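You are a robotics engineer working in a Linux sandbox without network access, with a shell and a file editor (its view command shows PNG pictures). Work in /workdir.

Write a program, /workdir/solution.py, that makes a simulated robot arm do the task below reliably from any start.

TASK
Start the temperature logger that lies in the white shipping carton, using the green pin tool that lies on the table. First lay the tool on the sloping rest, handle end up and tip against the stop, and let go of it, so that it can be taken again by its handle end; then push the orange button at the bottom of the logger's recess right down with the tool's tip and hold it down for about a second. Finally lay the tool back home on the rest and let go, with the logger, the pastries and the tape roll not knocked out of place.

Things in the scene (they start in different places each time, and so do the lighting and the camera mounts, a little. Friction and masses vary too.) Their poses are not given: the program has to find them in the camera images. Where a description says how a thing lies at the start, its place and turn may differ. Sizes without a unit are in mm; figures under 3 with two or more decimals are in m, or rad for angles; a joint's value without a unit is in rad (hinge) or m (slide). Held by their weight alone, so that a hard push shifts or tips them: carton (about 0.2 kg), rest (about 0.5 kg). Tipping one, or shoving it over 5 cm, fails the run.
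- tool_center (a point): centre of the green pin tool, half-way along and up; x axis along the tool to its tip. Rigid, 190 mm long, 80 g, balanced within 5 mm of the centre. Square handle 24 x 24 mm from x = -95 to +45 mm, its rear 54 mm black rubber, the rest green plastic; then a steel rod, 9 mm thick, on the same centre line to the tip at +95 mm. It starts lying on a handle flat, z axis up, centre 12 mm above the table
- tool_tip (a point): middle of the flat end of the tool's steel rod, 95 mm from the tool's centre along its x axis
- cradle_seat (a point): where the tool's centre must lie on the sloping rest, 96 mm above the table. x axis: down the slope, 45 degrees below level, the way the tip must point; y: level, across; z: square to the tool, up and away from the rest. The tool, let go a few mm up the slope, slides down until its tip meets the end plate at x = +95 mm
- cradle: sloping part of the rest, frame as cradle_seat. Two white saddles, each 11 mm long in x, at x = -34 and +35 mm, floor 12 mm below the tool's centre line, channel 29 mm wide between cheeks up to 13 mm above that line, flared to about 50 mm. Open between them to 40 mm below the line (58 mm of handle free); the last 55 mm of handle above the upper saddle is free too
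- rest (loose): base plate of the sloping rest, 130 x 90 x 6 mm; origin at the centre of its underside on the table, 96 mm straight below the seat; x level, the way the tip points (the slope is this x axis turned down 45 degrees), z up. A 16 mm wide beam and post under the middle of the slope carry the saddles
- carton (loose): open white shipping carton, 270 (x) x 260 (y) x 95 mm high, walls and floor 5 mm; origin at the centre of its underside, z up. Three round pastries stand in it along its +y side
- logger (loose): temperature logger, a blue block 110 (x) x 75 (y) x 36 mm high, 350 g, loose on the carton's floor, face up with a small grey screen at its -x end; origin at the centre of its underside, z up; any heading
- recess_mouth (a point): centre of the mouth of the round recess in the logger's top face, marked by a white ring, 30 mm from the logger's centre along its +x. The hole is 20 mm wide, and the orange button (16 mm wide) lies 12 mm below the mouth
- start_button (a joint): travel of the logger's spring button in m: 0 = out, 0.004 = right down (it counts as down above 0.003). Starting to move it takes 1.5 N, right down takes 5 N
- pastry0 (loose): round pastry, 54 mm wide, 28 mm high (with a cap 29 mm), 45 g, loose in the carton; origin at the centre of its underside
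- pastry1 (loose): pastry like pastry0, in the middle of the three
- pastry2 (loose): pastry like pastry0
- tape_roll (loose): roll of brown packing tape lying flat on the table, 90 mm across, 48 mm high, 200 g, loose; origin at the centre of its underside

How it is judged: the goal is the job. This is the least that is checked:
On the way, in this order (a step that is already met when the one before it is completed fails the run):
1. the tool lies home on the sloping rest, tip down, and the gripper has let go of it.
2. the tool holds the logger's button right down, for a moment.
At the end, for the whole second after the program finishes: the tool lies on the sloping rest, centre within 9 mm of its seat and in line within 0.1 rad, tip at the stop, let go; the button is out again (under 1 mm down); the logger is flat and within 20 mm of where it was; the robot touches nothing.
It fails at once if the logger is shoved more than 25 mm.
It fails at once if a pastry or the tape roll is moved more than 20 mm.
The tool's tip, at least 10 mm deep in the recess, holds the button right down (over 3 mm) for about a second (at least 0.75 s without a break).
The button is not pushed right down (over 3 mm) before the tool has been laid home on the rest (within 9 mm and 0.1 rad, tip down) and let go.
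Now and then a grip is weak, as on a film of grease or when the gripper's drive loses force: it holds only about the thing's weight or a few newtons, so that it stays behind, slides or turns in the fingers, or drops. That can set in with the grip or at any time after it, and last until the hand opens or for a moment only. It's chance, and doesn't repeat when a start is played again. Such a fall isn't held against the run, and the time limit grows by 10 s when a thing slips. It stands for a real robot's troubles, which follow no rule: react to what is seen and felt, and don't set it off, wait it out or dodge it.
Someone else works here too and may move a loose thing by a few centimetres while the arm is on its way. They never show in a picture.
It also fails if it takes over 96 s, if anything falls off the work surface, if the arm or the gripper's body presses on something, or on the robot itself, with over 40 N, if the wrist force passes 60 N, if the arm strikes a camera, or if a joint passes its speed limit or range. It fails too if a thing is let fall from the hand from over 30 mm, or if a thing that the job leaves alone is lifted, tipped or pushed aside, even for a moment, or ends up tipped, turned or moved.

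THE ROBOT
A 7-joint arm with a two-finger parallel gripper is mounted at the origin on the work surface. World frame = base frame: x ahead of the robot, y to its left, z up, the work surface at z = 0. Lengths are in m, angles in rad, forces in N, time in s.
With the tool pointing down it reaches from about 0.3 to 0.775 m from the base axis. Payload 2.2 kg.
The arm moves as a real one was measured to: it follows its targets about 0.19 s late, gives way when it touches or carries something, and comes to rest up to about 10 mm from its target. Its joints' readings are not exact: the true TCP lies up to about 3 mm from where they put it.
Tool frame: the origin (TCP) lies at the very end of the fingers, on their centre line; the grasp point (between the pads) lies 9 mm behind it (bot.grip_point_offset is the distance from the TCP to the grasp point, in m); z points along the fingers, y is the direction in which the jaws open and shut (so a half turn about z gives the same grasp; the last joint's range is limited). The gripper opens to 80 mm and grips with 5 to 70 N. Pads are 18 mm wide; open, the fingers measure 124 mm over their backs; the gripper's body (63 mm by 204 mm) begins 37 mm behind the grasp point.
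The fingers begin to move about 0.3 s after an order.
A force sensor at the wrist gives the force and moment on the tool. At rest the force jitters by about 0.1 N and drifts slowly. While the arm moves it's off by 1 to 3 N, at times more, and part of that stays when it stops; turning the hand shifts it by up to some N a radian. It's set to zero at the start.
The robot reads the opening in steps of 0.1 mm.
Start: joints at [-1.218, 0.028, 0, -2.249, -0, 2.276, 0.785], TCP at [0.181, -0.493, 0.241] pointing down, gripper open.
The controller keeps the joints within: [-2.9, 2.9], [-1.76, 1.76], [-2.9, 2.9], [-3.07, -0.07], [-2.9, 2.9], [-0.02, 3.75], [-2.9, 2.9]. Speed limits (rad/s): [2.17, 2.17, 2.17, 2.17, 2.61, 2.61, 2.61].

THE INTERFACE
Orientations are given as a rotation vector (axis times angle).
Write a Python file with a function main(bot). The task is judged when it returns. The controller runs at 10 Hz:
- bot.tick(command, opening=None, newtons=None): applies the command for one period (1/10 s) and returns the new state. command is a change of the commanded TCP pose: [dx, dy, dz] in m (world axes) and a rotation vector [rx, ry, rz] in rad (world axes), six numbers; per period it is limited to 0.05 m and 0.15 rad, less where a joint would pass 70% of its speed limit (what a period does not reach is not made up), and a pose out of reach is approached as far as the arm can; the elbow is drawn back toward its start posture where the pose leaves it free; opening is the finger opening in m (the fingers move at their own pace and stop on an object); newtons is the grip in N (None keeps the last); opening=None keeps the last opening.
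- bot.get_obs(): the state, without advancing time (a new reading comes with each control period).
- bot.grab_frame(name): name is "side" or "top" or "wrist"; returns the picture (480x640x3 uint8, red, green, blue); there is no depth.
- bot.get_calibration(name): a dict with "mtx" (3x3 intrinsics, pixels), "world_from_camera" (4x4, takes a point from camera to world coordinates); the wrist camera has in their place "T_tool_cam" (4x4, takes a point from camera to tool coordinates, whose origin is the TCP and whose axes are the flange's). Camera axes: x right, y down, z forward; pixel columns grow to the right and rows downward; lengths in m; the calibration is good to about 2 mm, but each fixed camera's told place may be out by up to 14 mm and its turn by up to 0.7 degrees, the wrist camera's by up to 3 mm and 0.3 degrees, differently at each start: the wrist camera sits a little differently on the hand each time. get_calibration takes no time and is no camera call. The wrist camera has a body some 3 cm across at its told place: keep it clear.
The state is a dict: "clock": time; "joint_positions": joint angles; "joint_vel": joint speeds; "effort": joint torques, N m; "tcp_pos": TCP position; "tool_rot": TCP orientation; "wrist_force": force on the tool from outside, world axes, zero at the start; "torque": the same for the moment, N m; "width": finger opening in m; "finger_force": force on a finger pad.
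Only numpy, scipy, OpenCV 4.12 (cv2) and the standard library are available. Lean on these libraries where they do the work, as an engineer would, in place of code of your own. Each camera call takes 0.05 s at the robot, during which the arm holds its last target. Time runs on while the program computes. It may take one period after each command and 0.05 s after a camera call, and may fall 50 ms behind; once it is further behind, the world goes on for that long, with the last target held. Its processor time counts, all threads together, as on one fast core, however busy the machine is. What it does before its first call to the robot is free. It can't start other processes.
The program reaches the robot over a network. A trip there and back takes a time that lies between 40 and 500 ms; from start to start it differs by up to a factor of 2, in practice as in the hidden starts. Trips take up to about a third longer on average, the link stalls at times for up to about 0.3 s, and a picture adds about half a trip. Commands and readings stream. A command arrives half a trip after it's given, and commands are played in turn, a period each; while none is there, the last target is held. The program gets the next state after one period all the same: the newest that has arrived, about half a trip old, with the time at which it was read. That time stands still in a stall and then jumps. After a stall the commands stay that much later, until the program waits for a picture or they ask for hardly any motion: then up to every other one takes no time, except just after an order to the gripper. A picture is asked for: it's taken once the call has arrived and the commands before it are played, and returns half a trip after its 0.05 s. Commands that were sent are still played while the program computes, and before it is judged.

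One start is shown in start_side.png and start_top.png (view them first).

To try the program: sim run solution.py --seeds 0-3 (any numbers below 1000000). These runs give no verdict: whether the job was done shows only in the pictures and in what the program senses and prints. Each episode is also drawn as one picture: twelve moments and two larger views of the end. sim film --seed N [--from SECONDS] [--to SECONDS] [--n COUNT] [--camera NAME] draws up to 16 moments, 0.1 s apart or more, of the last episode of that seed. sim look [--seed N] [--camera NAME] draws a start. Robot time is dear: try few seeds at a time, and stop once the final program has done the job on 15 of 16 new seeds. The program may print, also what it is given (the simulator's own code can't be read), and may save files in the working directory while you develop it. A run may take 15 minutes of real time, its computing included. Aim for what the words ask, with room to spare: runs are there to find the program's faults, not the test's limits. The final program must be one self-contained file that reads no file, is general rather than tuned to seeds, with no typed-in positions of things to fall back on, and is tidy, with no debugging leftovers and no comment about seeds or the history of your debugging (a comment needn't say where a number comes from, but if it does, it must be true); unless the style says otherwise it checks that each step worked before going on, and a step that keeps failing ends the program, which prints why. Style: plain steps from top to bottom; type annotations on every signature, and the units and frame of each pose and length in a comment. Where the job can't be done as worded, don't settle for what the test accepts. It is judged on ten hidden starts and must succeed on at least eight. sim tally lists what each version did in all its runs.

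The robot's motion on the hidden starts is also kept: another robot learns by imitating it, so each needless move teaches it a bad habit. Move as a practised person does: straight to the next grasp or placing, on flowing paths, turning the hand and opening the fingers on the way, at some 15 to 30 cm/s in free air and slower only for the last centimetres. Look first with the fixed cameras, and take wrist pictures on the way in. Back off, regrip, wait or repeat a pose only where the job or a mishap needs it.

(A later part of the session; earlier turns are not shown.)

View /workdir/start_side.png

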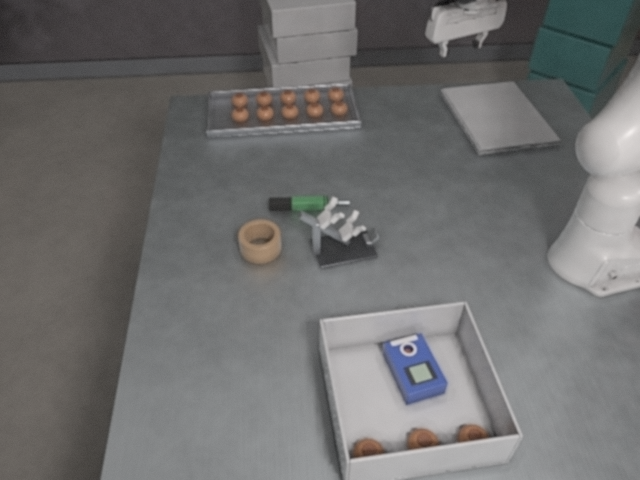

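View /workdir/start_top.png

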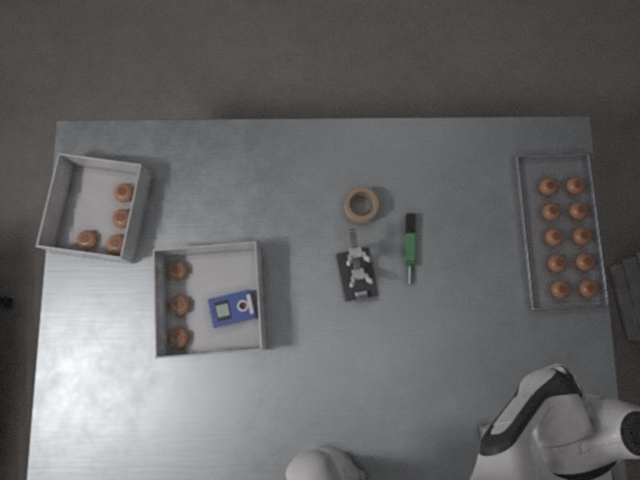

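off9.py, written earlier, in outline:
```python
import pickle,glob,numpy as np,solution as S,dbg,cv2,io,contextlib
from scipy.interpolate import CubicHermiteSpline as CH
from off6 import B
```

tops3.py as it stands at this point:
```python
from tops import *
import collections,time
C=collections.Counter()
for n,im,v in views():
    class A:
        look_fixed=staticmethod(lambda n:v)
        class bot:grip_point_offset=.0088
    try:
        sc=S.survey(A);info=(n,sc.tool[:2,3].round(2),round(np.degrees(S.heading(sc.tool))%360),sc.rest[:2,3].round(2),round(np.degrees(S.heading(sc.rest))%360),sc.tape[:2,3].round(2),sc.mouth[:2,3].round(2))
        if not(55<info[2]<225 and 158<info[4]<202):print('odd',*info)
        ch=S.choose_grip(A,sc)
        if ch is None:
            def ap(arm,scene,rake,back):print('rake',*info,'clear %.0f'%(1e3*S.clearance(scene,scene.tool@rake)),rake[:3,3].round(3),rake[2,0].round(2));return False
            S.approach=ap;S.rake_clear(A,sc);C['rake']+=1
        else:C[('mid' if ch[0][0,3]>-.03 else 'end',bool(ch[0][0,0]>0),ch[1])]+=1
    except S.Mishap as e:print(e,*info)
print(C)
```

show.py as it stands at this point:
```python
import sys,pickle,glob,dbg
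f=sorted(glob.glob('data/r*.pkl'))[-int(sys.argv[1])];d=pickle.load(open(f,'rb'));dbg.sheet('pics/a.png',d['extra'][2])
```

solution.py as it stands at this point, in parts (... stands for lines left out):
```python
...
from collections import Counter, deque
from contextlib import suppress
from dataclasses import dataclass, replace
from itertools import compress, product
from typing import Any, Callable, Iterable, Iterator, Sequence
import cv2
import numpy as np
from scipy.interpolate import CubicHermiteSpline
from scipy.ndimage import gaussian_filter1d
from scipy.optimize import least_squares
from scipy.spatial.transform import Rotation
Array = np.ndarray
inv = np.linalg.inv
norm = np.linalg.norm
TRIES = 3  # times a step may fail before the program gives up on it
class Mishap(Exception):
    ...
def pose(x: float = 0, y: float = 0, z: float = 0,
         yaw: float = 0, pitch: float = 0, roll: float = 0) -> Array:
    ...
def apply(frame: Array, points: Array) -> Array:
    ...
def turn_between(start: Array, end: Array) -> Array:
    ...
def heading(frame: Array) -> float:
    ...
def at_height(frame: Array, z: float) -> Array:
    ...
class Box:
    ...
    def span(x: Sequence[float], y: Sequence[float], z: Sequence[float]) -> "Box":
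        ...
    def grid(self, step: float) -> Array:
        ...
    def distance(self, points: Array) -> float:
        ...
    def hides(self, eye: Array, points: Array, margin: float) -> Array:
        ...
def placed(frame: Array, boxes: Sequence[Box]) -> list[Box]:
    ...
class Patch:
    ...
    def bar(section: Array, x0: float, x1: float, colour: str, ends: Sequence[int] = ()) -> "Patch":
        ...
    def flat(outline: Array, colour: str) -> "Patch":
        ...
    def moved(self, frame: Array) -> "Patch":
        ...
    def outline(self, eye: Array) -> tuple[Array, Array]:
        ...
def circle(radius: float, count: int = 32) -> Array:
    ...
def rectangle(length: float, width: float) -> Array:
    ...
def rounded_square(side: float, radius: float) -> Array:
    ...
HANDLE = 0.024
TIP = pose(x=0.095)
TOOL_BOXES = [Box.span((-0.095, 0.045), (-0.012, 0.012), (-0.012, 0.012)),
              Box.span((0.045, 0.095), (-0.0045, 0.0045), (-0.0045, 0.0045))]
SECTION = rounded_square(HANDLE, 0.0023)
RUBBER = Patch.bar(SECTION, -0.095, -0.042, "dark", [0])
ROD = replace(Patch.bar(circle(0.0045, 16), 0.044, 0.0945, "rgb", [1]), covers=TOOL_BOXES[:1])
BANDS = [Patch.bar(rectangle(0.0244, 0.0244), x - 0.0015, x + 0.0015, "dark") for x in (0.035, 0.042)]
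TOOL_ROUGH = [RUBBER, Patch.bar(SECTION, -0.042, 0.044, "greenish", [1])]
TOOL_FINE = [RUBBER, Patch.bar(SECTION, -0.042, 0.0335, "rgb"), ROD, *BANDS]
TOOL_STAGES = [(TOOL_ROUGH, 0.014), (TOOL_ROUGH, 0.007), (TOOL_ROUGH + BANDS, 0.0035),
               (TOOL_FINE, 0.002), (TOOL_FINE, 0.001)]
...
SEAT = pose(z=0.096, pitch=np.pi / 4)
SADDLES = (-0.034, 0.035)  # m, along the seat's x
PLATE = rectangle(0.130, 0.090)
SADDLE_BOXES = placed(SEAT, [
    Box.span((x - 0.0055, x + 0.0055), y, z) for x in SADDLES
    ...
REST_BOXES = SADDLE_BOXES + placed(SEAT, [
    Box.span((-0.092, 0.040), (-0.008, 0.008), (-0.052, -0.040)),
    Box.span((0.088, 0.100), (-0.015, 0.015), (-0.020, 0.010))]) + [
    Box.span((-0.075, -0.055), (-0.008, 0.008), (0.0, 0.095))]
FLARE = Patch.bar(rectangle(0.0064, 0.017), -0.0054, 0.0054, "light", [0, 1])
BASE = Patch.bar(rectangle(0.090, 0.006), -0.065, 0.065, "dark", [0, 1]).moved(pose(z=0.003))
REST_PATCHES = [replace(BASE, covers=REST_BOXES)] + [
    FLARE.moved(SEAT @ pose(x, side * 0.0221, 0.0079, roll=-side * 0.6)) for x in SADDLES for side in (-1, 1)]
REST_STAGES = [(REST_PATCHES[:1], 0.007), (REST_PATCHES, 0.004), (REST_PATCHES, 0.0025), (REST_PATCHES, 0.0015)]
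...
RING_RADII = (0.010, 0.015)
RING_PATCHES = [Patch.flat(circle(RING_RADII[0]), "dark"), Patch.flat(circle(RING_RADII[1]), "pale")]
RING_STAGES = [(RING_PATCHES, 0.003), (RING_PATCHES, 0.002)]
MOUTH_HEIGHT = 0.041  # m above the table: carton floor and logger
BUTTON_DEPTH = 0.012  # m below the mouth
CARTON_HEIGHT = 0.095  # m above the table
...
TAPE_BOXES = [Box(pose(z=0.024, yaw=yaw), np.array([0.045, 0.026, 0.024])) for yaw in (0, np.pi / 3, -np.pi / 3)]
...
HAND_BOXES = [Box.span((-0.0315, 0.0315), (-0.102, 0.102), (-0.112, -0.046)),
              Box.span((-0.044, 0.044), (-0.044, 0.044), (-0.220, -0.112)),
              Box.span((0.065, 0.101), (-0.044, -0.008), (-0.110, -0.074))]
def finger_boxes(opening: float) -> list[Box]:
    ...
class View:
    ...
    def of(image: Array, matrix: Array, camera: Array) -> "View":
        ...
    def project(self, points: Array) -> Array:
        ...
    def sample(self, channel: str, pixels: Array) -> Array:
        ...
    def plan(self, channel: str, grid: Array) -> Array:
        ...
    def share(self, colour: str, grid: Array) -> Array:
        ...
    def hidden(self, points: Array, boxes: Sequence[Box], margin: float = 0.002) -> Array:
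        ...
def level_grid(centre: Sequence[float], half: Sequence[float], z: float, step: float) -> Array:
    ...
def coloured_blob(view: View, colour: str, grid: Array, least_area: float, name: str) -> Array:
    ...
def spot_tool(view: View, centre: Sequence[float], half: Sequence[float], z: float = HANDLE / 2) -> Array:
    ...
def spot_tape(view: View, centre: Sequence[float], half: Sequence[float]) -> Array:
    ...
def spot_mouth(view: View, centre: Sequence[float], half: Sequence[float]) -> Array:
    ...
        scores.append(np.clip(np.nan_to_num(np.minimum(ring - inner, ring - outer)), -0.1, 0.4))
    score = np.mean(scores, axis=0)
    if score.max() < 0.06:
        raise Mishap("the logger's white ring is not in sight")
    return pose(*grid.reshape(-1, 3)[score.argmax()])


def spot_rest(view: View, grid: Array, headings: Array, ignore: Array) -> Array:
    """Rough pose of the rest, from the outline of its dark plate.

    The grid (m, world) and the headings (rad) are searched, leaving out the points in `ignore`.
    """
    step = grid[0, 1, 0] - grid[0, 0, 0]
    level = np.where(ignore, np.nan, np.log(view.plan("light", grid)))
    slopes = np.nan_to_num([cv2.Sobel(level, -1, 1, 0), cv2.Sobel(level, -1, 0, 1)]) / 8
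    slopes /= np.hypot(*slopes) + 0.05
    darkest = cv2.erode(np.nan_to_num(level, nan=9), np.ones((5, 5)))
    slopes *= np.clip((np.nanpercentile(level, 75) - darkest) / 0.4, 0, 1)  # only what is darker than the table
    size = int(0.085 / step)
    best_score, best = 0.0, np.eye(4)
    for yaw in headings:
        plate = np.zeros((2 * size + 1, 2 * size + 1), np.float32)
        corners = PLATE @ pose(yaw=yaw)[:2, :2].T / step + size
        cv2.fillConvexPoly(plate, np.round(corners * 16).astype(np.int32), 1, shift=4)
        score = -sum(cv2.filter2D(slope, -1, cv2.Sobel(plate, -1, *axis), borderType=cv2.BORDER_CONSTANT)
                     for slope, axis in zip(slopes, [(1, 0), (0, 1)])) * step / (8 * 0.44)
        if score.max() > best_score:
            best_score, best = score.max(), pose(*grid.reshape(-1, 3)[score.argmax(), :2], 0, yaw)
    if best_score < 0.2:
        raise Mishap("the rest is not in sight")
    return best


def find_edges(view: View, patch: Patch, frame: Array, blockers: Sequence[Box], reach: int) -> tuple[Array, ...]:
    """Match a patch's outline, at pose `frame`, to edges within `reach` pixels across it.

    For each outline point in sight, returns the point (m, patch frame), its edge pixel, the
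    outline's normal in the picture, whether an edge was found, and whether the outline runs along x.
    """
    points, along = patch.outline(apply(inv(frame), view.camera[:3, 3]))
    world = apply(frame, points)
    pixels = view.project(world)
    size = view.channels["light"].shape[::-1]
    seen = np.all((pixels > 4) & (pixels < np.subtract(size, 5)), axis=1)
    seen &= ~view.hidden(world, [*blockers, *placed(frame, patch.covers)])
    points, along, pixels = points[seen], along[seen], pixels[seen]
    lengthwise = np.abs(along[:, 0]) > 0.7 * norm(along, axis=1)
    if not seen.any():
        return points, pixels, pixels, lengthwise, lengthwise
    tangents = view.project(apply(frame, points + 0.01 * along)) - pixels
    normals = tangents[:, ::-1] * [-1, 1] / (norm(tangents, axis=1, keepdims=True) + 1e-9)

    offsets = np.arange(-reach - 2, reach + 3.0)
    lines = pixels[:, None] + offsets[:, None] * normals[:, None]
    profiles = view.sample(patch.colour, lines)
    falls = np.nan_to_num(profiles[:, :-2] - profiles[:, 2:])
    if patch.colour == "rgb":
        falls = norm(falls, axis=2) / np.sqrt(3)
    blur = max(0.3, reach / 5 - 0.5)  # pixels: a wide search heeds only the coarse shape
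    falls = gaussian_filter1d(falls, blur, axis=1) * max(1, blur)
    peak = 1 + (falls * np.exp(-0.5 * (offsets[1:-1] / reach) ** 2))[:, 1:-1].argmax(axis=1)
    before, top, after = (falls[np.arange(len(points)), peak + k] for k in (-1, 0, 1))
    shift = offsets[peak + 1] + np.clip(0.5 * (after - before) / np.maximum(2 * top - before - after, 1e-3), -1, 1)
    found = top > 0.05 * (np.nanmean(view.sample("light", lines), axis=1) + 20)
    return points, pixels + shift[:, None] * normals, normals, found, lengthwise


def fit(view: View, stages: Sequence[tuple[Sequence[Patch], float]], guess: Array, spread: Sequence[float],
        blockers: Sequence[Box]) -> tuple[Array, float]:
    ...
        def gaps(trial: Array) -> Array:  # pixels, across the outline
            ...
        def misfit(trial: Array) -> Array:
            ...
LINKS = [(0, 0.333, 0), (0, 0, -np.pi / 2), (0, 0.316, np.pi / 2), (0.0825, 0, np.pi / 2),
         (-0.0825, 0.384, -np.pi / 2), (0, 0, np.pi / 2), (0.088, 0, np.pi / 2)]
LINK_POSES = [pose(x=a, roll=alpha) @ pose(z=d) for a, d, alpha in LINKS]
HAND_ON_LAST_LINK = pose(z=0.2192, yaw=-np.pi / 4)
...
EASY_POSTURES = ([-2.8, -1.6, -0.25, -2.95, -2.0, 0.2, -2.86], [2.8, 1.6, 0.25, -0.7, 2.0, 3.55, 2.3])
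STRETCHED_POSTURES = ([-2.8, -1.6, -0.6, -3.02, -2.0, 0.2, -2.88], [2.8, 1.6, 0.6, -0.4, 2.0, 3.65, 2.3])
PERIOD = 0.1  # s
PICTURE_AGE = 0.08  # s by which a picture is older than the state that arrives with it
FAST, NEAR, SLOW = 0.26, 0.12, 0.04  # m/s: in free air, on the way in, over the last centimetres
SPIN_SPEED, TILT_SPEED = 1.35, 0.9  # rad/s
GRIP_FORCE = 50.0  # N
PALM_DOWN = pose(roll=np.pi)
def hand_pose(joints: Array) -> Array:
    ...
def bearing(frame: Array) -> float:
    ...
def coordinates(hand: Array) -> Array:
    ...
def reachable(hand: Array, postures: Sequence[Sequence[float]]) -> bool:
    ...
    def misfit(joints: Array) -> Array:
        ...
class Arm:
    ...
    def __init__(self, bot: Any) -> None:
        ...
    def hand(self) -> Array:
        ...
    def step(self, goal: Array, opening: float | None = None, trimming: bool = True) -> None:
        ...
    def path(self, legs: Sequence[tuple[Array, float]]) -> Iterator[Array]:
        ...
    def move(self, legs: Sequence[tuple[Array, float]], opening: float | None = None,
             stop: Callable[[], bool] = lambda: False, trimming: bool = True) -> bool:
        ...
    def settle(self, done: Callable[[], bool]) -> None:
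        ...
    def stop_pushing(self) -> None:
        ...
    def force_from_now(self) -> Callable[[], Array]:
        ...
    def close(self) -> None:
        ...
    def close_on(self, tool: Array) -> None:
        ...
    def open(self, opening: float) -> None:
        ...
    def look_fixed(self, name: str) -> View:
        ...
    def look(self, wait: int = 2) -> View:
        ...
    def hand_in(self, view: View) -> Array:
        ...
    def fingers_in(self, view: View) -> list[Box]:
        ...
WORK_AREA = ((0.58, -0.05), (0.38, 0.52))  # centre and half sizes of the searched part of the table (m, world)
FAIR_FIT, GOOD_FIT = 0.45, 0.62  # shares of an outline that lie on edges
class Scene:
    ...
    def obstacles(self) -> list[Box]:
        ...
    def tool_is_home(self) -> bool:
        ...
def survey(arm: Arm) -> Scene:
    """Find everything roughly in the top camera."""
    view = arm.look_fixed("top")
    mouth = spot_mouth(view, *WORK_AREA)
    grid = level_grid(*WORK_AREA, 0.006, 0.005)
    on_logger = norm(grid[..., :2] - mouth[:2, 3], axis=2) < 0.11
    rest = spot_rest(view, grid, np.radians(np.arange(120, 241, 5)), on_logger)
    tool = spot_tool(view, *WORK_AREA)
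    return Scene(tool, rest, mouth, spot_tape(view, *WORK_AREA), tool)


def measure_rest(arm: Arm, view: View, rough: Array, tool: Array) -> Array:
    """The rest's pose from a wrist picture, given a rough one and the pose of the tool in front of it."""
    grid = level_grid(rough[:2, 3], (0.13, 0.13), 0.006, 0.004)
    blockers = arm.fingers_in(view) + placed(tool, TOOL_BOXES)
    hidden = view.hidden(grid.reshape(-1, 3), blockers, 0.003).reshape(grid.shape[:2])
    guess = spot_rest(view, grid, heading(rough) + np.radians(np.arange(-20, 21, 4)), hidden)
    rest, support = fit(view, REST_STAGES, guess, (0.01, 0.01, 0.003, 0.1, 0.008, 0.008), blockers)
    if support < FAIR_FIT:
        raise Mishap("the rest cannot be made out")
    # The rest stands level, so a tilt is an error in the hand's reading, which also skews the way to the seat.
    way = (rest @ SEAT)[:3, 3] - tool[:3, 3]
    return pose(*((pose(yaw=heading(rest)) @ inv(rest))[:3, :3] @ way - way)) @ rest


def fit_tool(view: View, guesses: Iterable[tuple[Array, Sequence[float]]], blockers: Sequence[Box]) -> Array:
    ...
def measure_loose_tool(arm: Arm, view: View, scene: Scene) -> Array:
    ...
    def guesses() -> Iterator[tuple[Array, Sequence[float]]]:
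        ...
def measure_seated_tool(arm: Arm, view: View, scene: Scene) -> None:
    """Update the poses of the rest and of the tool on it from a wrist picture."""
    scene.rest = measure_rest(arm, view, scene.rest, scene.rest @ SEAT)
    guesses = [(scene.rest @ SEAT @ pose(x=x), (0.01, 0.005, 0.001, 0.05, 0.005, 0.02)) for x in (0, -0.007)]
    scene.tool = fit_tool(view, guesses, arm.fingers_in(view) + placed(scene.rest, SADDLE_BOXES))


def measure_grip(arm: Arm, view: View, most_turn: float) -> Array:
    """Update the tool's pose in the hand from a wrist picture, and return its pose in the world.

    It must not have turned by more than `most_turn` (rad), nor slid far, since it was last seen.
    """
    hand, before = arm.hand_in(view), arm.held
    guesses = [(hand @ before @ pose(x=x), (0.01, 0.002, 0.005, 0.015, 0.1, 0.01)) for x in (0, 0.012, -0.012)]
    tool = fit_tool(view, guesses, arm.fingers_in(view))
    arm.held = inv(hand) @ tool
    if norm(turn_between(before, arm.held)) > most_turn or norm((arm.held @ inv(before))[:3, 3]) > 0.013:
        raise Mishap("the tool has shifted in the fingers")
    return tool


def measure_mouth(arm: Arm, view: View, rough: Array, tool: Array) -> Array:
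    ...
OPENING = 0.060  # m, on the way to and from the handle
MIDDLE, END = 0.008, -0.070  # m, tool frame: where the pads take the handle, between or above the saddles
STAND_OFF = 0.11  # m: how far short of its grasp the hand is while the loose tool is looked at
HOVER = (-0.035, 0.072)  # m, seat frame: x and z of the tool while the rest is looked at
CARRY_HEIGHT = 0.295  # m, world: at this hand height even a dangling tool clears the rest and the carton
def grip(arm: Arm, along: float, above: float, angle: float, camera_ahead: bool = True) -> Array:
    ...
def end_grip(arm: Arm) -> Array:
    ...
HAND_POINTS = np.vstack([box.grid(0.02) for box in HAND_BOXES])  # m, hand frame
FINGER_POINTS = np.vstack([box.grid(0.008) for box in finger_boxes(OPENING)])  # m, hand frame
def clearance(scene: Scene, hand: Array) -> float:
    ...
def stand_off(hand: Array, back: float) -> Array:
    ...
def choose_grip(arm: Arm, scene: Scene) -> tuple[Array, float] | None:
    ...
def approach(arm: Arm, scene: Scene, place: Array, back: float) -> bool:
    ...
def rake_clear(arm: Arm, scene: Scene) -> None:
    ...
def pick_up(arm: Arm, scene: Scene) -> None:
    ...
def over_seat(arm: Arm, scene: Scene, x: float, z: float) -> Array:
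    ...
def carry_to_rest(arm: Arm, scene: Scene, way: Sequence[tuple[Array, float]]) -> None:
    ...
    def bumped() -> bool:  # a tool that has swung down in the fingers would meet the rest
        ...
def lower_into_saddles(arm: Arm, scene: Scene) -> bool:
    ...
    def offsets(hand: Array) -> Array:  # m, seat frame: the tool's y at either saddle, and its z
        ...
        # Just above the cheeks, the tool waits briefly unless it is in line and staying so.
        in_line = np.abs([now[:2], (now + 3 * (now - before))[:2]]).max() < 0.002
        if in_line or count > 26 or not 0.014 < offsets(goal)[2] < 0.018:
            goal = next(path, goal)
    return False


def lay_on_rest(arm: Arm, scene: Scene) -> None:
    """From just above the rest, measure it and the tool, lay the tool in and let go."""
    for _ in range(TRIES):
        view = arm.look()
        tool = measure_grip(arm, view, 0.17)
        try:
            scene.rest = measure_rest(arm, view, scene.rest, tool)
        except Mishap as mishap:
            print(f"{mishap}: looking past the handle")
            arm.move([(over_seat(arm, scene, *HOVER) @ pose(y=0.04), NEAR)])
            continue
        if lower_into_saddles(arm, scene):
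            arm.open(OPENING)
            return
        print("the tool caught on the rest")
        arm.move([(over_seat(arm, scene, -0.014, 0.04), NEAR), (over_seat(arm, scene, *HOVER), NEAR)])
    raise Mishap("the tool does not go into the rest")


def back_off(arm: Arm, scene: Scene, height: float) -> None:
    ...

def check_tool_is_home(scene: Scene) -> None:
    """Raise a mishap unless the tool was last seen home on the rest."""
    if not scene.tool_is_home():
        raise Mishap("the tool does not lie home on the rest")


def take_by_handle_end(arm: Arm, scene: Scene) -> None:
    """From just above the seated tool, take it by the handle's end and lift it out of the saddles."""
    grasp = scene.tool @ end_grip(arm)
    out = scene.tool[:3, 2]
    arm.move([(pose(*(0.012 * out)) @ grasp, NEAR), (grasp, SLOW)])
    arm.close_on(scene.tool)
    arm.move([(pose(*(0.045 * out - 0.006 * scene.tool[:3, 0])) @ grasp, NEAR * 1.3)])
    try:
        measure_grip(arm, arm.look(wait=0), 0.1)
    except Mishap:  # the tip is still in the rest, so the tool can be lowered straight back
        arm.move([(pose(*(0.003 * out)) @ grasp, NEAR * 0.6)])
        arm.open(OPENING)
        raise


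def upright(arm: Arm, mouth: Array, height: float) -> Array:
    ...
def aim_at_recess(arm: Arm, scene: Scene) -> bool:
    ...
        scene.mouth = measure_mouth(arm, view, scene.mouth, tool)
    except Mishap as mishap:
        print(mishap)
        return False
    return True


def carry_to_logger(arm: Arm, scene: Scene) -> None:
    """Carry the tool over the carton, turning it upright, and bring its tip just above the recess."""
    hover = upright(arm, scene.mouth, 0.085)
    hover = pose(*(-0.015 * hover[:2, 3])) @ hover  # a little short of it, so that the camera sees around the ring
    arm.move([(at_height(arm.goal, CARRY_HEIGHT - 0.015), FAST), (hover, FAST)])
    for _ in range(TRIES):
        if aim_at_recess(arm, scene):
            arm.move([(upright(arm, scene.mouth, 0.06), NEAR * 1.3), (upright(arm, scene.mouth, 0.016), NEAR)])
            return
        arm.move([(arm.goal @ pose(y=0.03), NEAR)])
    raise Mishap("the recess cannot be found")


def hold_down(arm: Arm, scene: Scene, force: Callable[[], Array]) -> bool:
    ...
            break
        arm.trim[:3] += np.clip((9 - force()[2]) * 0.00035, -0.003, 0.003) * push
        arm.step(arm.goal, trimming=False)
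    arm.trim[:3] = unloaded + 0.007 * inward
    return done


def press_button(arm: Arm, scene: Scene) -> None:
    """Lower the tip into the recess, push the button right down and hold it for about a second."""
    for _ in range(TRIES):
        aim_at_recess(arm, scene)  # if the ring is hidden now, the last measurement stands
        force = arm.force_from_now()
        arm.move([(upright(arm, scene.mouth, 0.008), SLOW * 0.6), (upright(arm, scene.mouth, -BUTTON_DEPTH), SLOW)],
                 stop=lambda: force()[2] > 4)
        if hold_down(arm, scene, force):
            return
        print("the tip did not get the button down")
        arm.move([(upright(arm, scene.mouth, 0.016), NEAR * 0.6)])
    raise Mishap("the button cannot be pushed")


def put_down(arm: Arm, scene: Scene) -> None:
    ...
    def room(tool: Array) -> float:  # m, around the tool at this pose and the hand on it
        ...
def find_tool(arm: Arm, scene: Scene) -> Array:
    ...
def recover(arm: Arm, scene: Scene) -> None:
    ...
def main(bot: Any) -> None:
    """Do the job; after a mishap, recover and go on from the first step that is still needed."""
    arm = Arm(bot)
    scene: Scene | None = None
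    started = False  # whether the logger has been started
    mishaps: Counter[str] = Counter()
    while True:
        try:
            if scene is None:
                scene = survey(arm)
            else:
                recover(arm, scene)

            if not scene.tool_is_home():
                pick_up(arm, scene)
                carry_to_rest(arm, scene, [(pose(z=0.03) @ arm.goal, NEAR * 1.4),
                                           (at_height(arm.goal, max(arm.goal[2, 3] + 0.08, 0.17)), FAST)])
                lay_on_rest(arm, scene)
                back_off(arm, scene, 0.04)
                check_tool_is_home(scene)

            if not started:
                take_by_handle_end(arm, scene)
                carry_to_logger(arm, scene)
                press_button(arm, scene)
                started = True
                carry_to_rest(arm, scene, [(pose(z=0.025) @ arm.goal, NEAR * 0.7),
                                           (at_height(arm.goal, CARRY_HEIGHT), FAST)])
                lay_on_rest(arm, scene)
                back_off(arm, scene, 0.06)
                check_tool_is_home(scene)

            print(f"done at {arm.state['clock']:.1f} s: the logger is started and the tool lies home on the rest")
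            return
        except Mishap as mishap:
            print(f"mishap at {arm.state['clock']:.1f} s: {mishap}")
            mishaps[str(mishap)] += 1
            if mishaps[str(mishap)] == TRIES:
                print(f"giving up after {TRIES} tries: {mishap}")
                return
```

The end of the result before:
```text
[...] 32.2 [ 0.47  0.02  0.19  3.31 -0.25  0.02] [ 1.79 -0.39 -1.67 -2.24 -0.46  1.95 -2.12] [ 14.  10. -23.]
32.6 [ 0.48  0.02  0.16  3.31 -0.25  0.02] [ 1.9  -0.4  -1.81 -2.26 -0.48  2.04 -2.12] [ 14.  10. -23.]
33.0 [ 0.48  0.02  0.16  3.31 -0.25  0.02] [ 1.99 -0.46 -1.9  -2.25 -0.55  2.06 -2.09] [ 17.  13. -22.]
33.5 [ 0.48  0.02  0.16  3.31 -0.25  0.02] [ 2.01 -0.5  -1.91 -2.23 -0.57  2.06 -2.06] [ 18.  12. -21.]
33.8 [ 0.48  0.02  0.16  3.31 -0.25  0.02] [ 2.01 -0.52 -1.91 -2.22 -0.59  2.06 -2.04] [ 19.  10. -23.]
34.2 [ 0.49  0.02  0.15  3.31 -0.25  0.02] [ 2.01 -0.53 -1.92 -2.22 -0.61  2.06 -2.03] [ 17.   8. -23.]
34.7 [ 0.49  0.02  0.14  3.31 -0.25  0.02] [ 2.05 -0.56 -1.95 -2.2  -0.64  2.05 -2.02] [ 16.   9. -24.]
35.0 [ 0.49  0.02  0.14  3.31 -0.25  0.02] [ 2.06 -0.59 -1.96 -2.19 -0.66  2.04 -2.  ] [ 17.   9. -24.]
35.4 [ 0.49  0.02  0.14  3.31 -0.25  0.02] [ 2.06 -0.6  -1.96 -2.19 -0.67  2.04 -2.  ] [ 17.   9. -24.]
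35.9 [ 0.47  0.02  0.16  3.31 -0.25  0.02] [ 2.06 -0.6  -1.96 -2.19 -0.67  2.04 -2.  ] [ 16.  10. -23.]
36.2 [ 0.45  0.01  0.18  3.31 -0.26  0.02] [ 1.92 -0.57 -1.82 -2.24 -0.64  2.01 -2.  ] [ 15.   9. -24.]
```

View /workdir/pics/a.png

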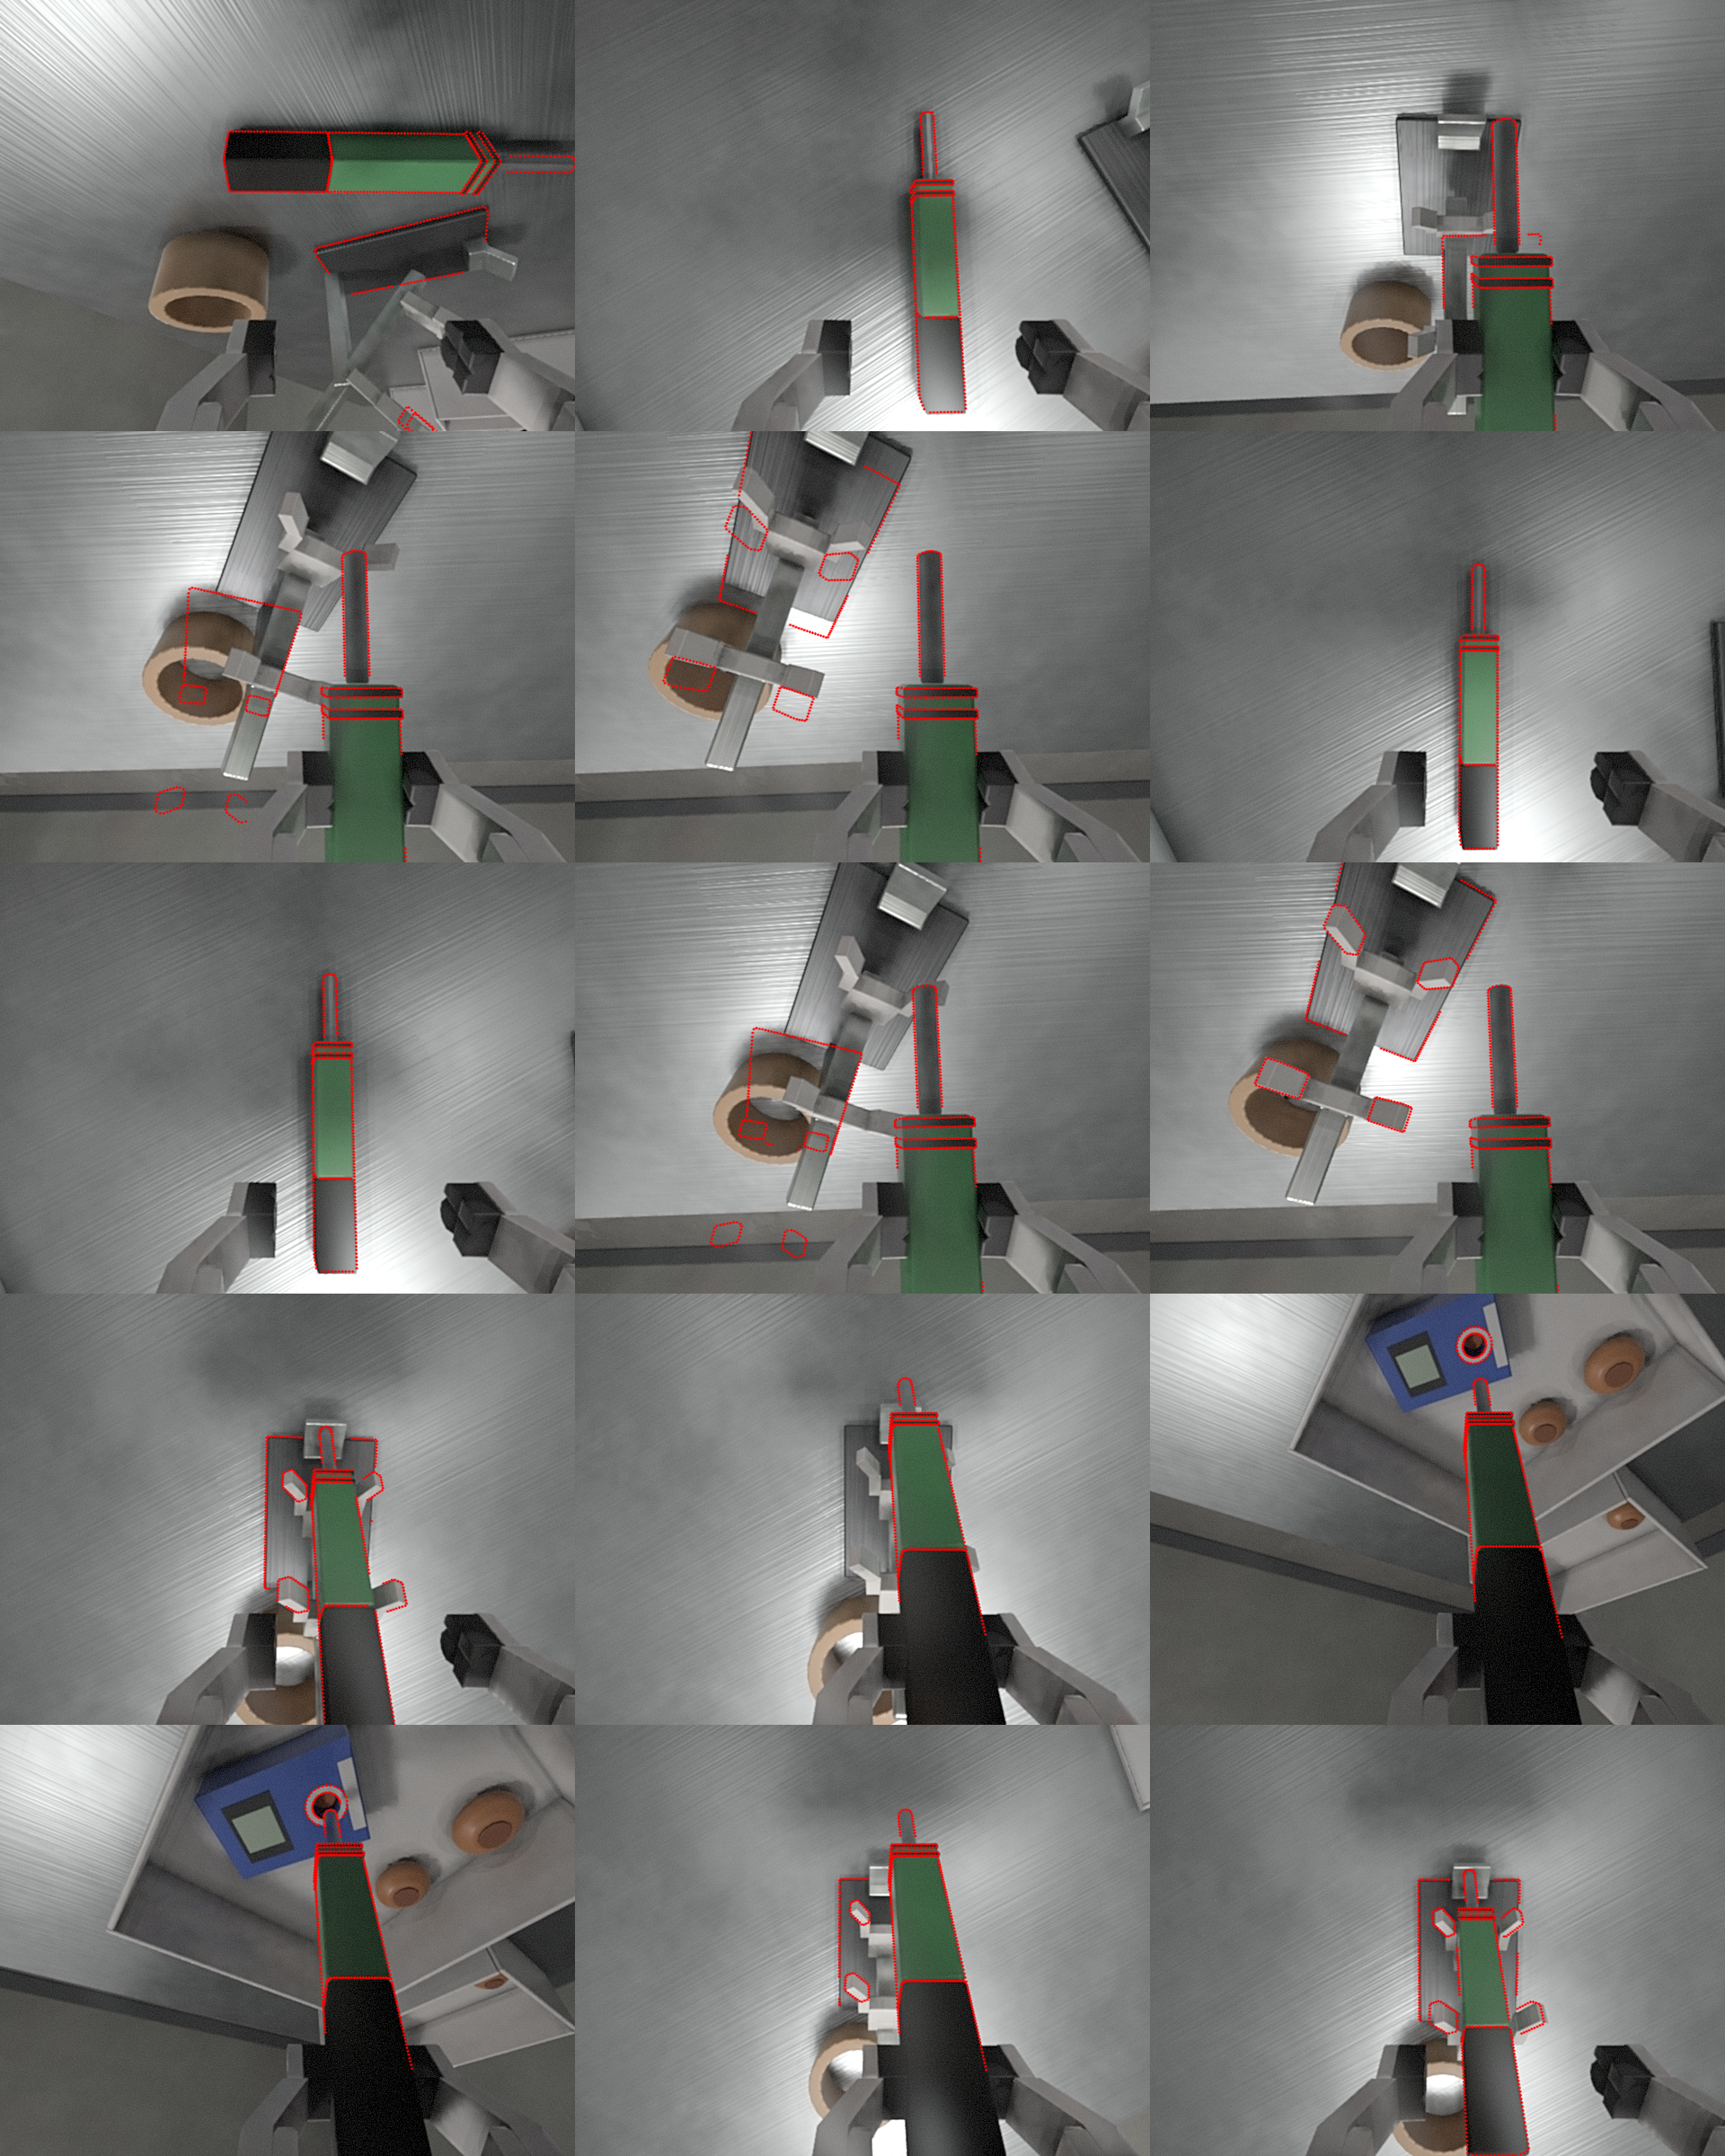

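```bash
cd /workdir && cat > edit.py <<'E'
s=open('solution.py').read()
def between(a,b,new):
    global s
    i=s.index(a);j=s.index(b,i) if b else len(s);s=s[:i]+new+s[j:]
def rep(a,b):
    global s
    assert s.count(a)==1,a;s=s.replace(a,b)
between('def spot_rest(','def find_edges(','''def spot_rest(view: View, grid: Array, headings: Array, ignore: Array, possible: Array) -> Array:
    """Rough pose of the rest, from the outline of its dark plate.

    The `possible` points of the grid (m, world) and the headings (rad) are searched; what the
    picture shows at the points in `ignore` is left out.
    """
    step = grid[0, 1, 0] - grid[0, 0, 0]
    level = np.where(ignore, np.nan, np.log(view.plan("light", grid)))
    slopes = np.nan_to_num([cv2.Sobel(level, -1, 1, 0), cv2.Sobel(level, -1, 0, 1)]) / 8
    slopes /= np.hypot(*slopes) + 0.05
    darkest = cv2.erode(np.nan_to_num(level, nan=9), np.ones((5, 5)))
    slopes *= np.clip((np.nanpercentile(level, 75) - darkest) / 0.4, 0, 1)  # only what is darker than the table
    # In glare only the plate's thin sides stay dark, so a step to darker counts whatever lies beyond it.
    falls = [(np.maximum(sign * slope, 0), sign, axis) for slope, axis in zip(slopes, [(1, 0), (0, 1)])
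             for sign in (1, -1)]
    size = int(0.085 / step)
    best_score, best = 0.0, np.eye(4)
    for yaw in headings:
        plate = np.zeros((2 * size + 1, 2 * size + 1), np.float32)
        corners = PLATE @ pose(yaw=yaw)[:2, :2].T / step + size
        cv2.fillConvexPoly(plate, np.round(corners * 16).astype(np.int32), 1, shift=4)
        score = sum(cv2.filter2D(fall, -1, np.maximum(-sign * cv2.Sobel(plate, -1, *axis), 0),
                                 borderType=cv2.BORDER_CONSTANT) for fall, sign, axis in falls)
        score *= possible * step / (8 * 0.44)  # as a share of the plate's outline
        if score.max() > best_score:
            best_score, best = score.max(), pose(*grid.reshape(-1, 3)[score.argmax(), :2], 0, yaw)
    if best_score < 0.2:
        raise Mishap("the rest is not in sight")
    return best


''')
rep("np.radians(np.arange(120, 241, 5)), on_logger)","np.radians(np.arange(145, 216, 5)), on_logger, ~on_logger)")
rep("level_grid(rough[:2, 3], (0.13, 0.13), 0.006, 0.004)","level_grid(rough[:2, 3], (0.14, 0.14), 0.006, 0.004)")
rep("    guess = spot_rest(view, grid, heading(rough) + np.radians(np.arange(-20, 21, 4)), hidden)\n","    near = norm(grid[..., :2] - rough[:2, 3], axis=2) < 0.065\n    guess = spot_rest(view, grid, heading(rough) + np.radians(np.arange(-20, 21, 4)), hidden, near)\n")
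open('solution.py','w').write(s)
E
python edit.py; cat > off18.py <<'E'
import pickle,glob,numpy as np,solution as S,dbg,io,contextlib,re,sys,os,time
from off9 import view
np.set_printoptions(precision=1,suppress=True,linewidth=200,sign=' ',floatmode='fixed')
rng=np.random.default_rng(0)
if not os.path.exists('cases.pkl') or len(sys.argv)>1:
  C=[]
  for f in sorted(glob.glob('data/r*.pkl'))[5:]:
    d=pickle.load(open(f,'rb'));ev=d['extra'][0];L=d['log']
    for k,(i,n) in enumerate(ev):
        if n!='measure_grip':continue
        last=[m for a,m in ev[:k] if m in('lay_on_rest','take_by_handle_end','carry_to_logger','press_button')][-1]
        if last!='lay_on_rest':continue
        op=[(a,m) for a,m in ev[k:] if m in('open','recover')][0]
        p=[p for p in d['pics'] if p[4]==i][-1];a,v=view(d,p);H=a.hand_in(v);ahead=abs(S.heading(H))>1.5;end=(H[:3,2]@[-1,0,0])>.1
        best=(0,None)
        with contextlib.redirect_stdout(io.StringIO()):
          for g in([S.end_grip(a)]+[S.grip(a,al,.005,b,ahead) for al in(.008,-.07) for b in(.8,1.0,1.25)]):
            T,s=dbg._fit(v,S.TOOL_STAGES,H@S.inv(g),(0.01, 0.002, 0.005, 0.015, 0.1, 0.01),a.fingers_in(v))
            if s>best[0]:best=(s,T)
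        T=best[1]
        if op[1]=='recover':
            if '1287' not in f:continue
            r=S.pose(.617,-.108,0,np.radians(174)) if p[3]['clock']<18 else S.pose(.656,-.104,0,np.radians(151))
        else:r=S.hand_pose(L[op[0]][3]['joint_positions'])@S.inv(H)@T@S.inv(S.SEAT@S.pose(-.005,0,.004));r=S.pose(*r[:2,3],0,S.heading(r))
        C.append((f[12:-4],dict(cal=d['cal']),p,T,r))
  pickle.dump(C,open('cases.pkl','wb'))
bad=0;keep=[];t=time.process_time();C=pickle.load(open('cases.pkl','rb'));sups=[]
for f,d,p,T,r in C:
    a,v=view(d,p);o=io.StringIO();out=[]
    with contextlib.redirect_stdout(o):
        for k in range(6):
            try:m=S.measure_rest(a,v,r@S.pose(*rng.uniform(-.04,.04,2),0,rng.uniform(-.15,.15)),T);out.append((m-r)[:2,3]*1e3)
            except S.Mishap:out.append([np.nan]*2)
    out=np.array(out);sup=re.findall(r'sup (\S+)',o.getvalue());sups+=map(float,sup)
    if not(np.ptp(out,axis=0).max()<1.5 and np.abs(out).max()<20):print(f,'%.0f'%p[3]['clock'],out.tolist().__repr__()[:0],out.ravel(),sup);keep.append(dbg.FITS[-1])
print(len(C),np.percentile(sups,[0,5,20,50]),(time.process_time()-t)/len(C)/6);dbg.sheet('pics/a.png',keep[:9])
E
python off18.py 1; python tops3.py | grep -v ^rake
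```

```text
1262.6 11  [-5.4 -1.5 -8.2 -1.8 -4.6 -1.4 -4.4 -1.4 -4.4 -1.4 -8.2 -1.8] ['0.72', '0.61', '0.9', '0.93', '0.93', '0.61']
1287.6 17  [ nan  nan -3.8 -5.4  nan  nan  nan  nan  nan  nan  nan  nan] ['0.27', '0.46', '0.27', '0.44', '0.13', '0.21']
1287.6 20  [ nan  nan  nan  nan  nan  nan  nan  nan  nan  nan  nan  nan] ['0.2', '0.17', '0.12', '0.12', '0.12', '0.12']
1287.6 21  [ nan  nan  nan  nan  nan  nan  nan  nan  nan  nan  nan  nan] ['0.2', '0.2', '0.2', '0.14', '0.08', '0.19']
1287.6 35  [-0.1  0.1 -0.1  0.1 -0.1  0.1  nan  nan  nan  nan  nan  nan] ['0.6', '0.6', '0.6', '0.19', '0.18', '0.17']
1287.6 36  [ nan  nan  nan  nan  nan  nan  nan  nan  nan  nan  nan  nan] ['0.13', '0.1', '0.1', '0.12', '0.11', '0.11']
69 [ 0.1  0.2  0.8  0.8] 0.08157358218599035
Counter({('mid', True, 0.11): 85, ('mid', False, 0.11): 41, 'rake': 9, ('end', True, 0.11): 6, ('end', False, 0.11): 5, ('mid', True, 0.02): 1, ('end', True, 0.02): 1, ('mid', False, 0.02): 1})
```

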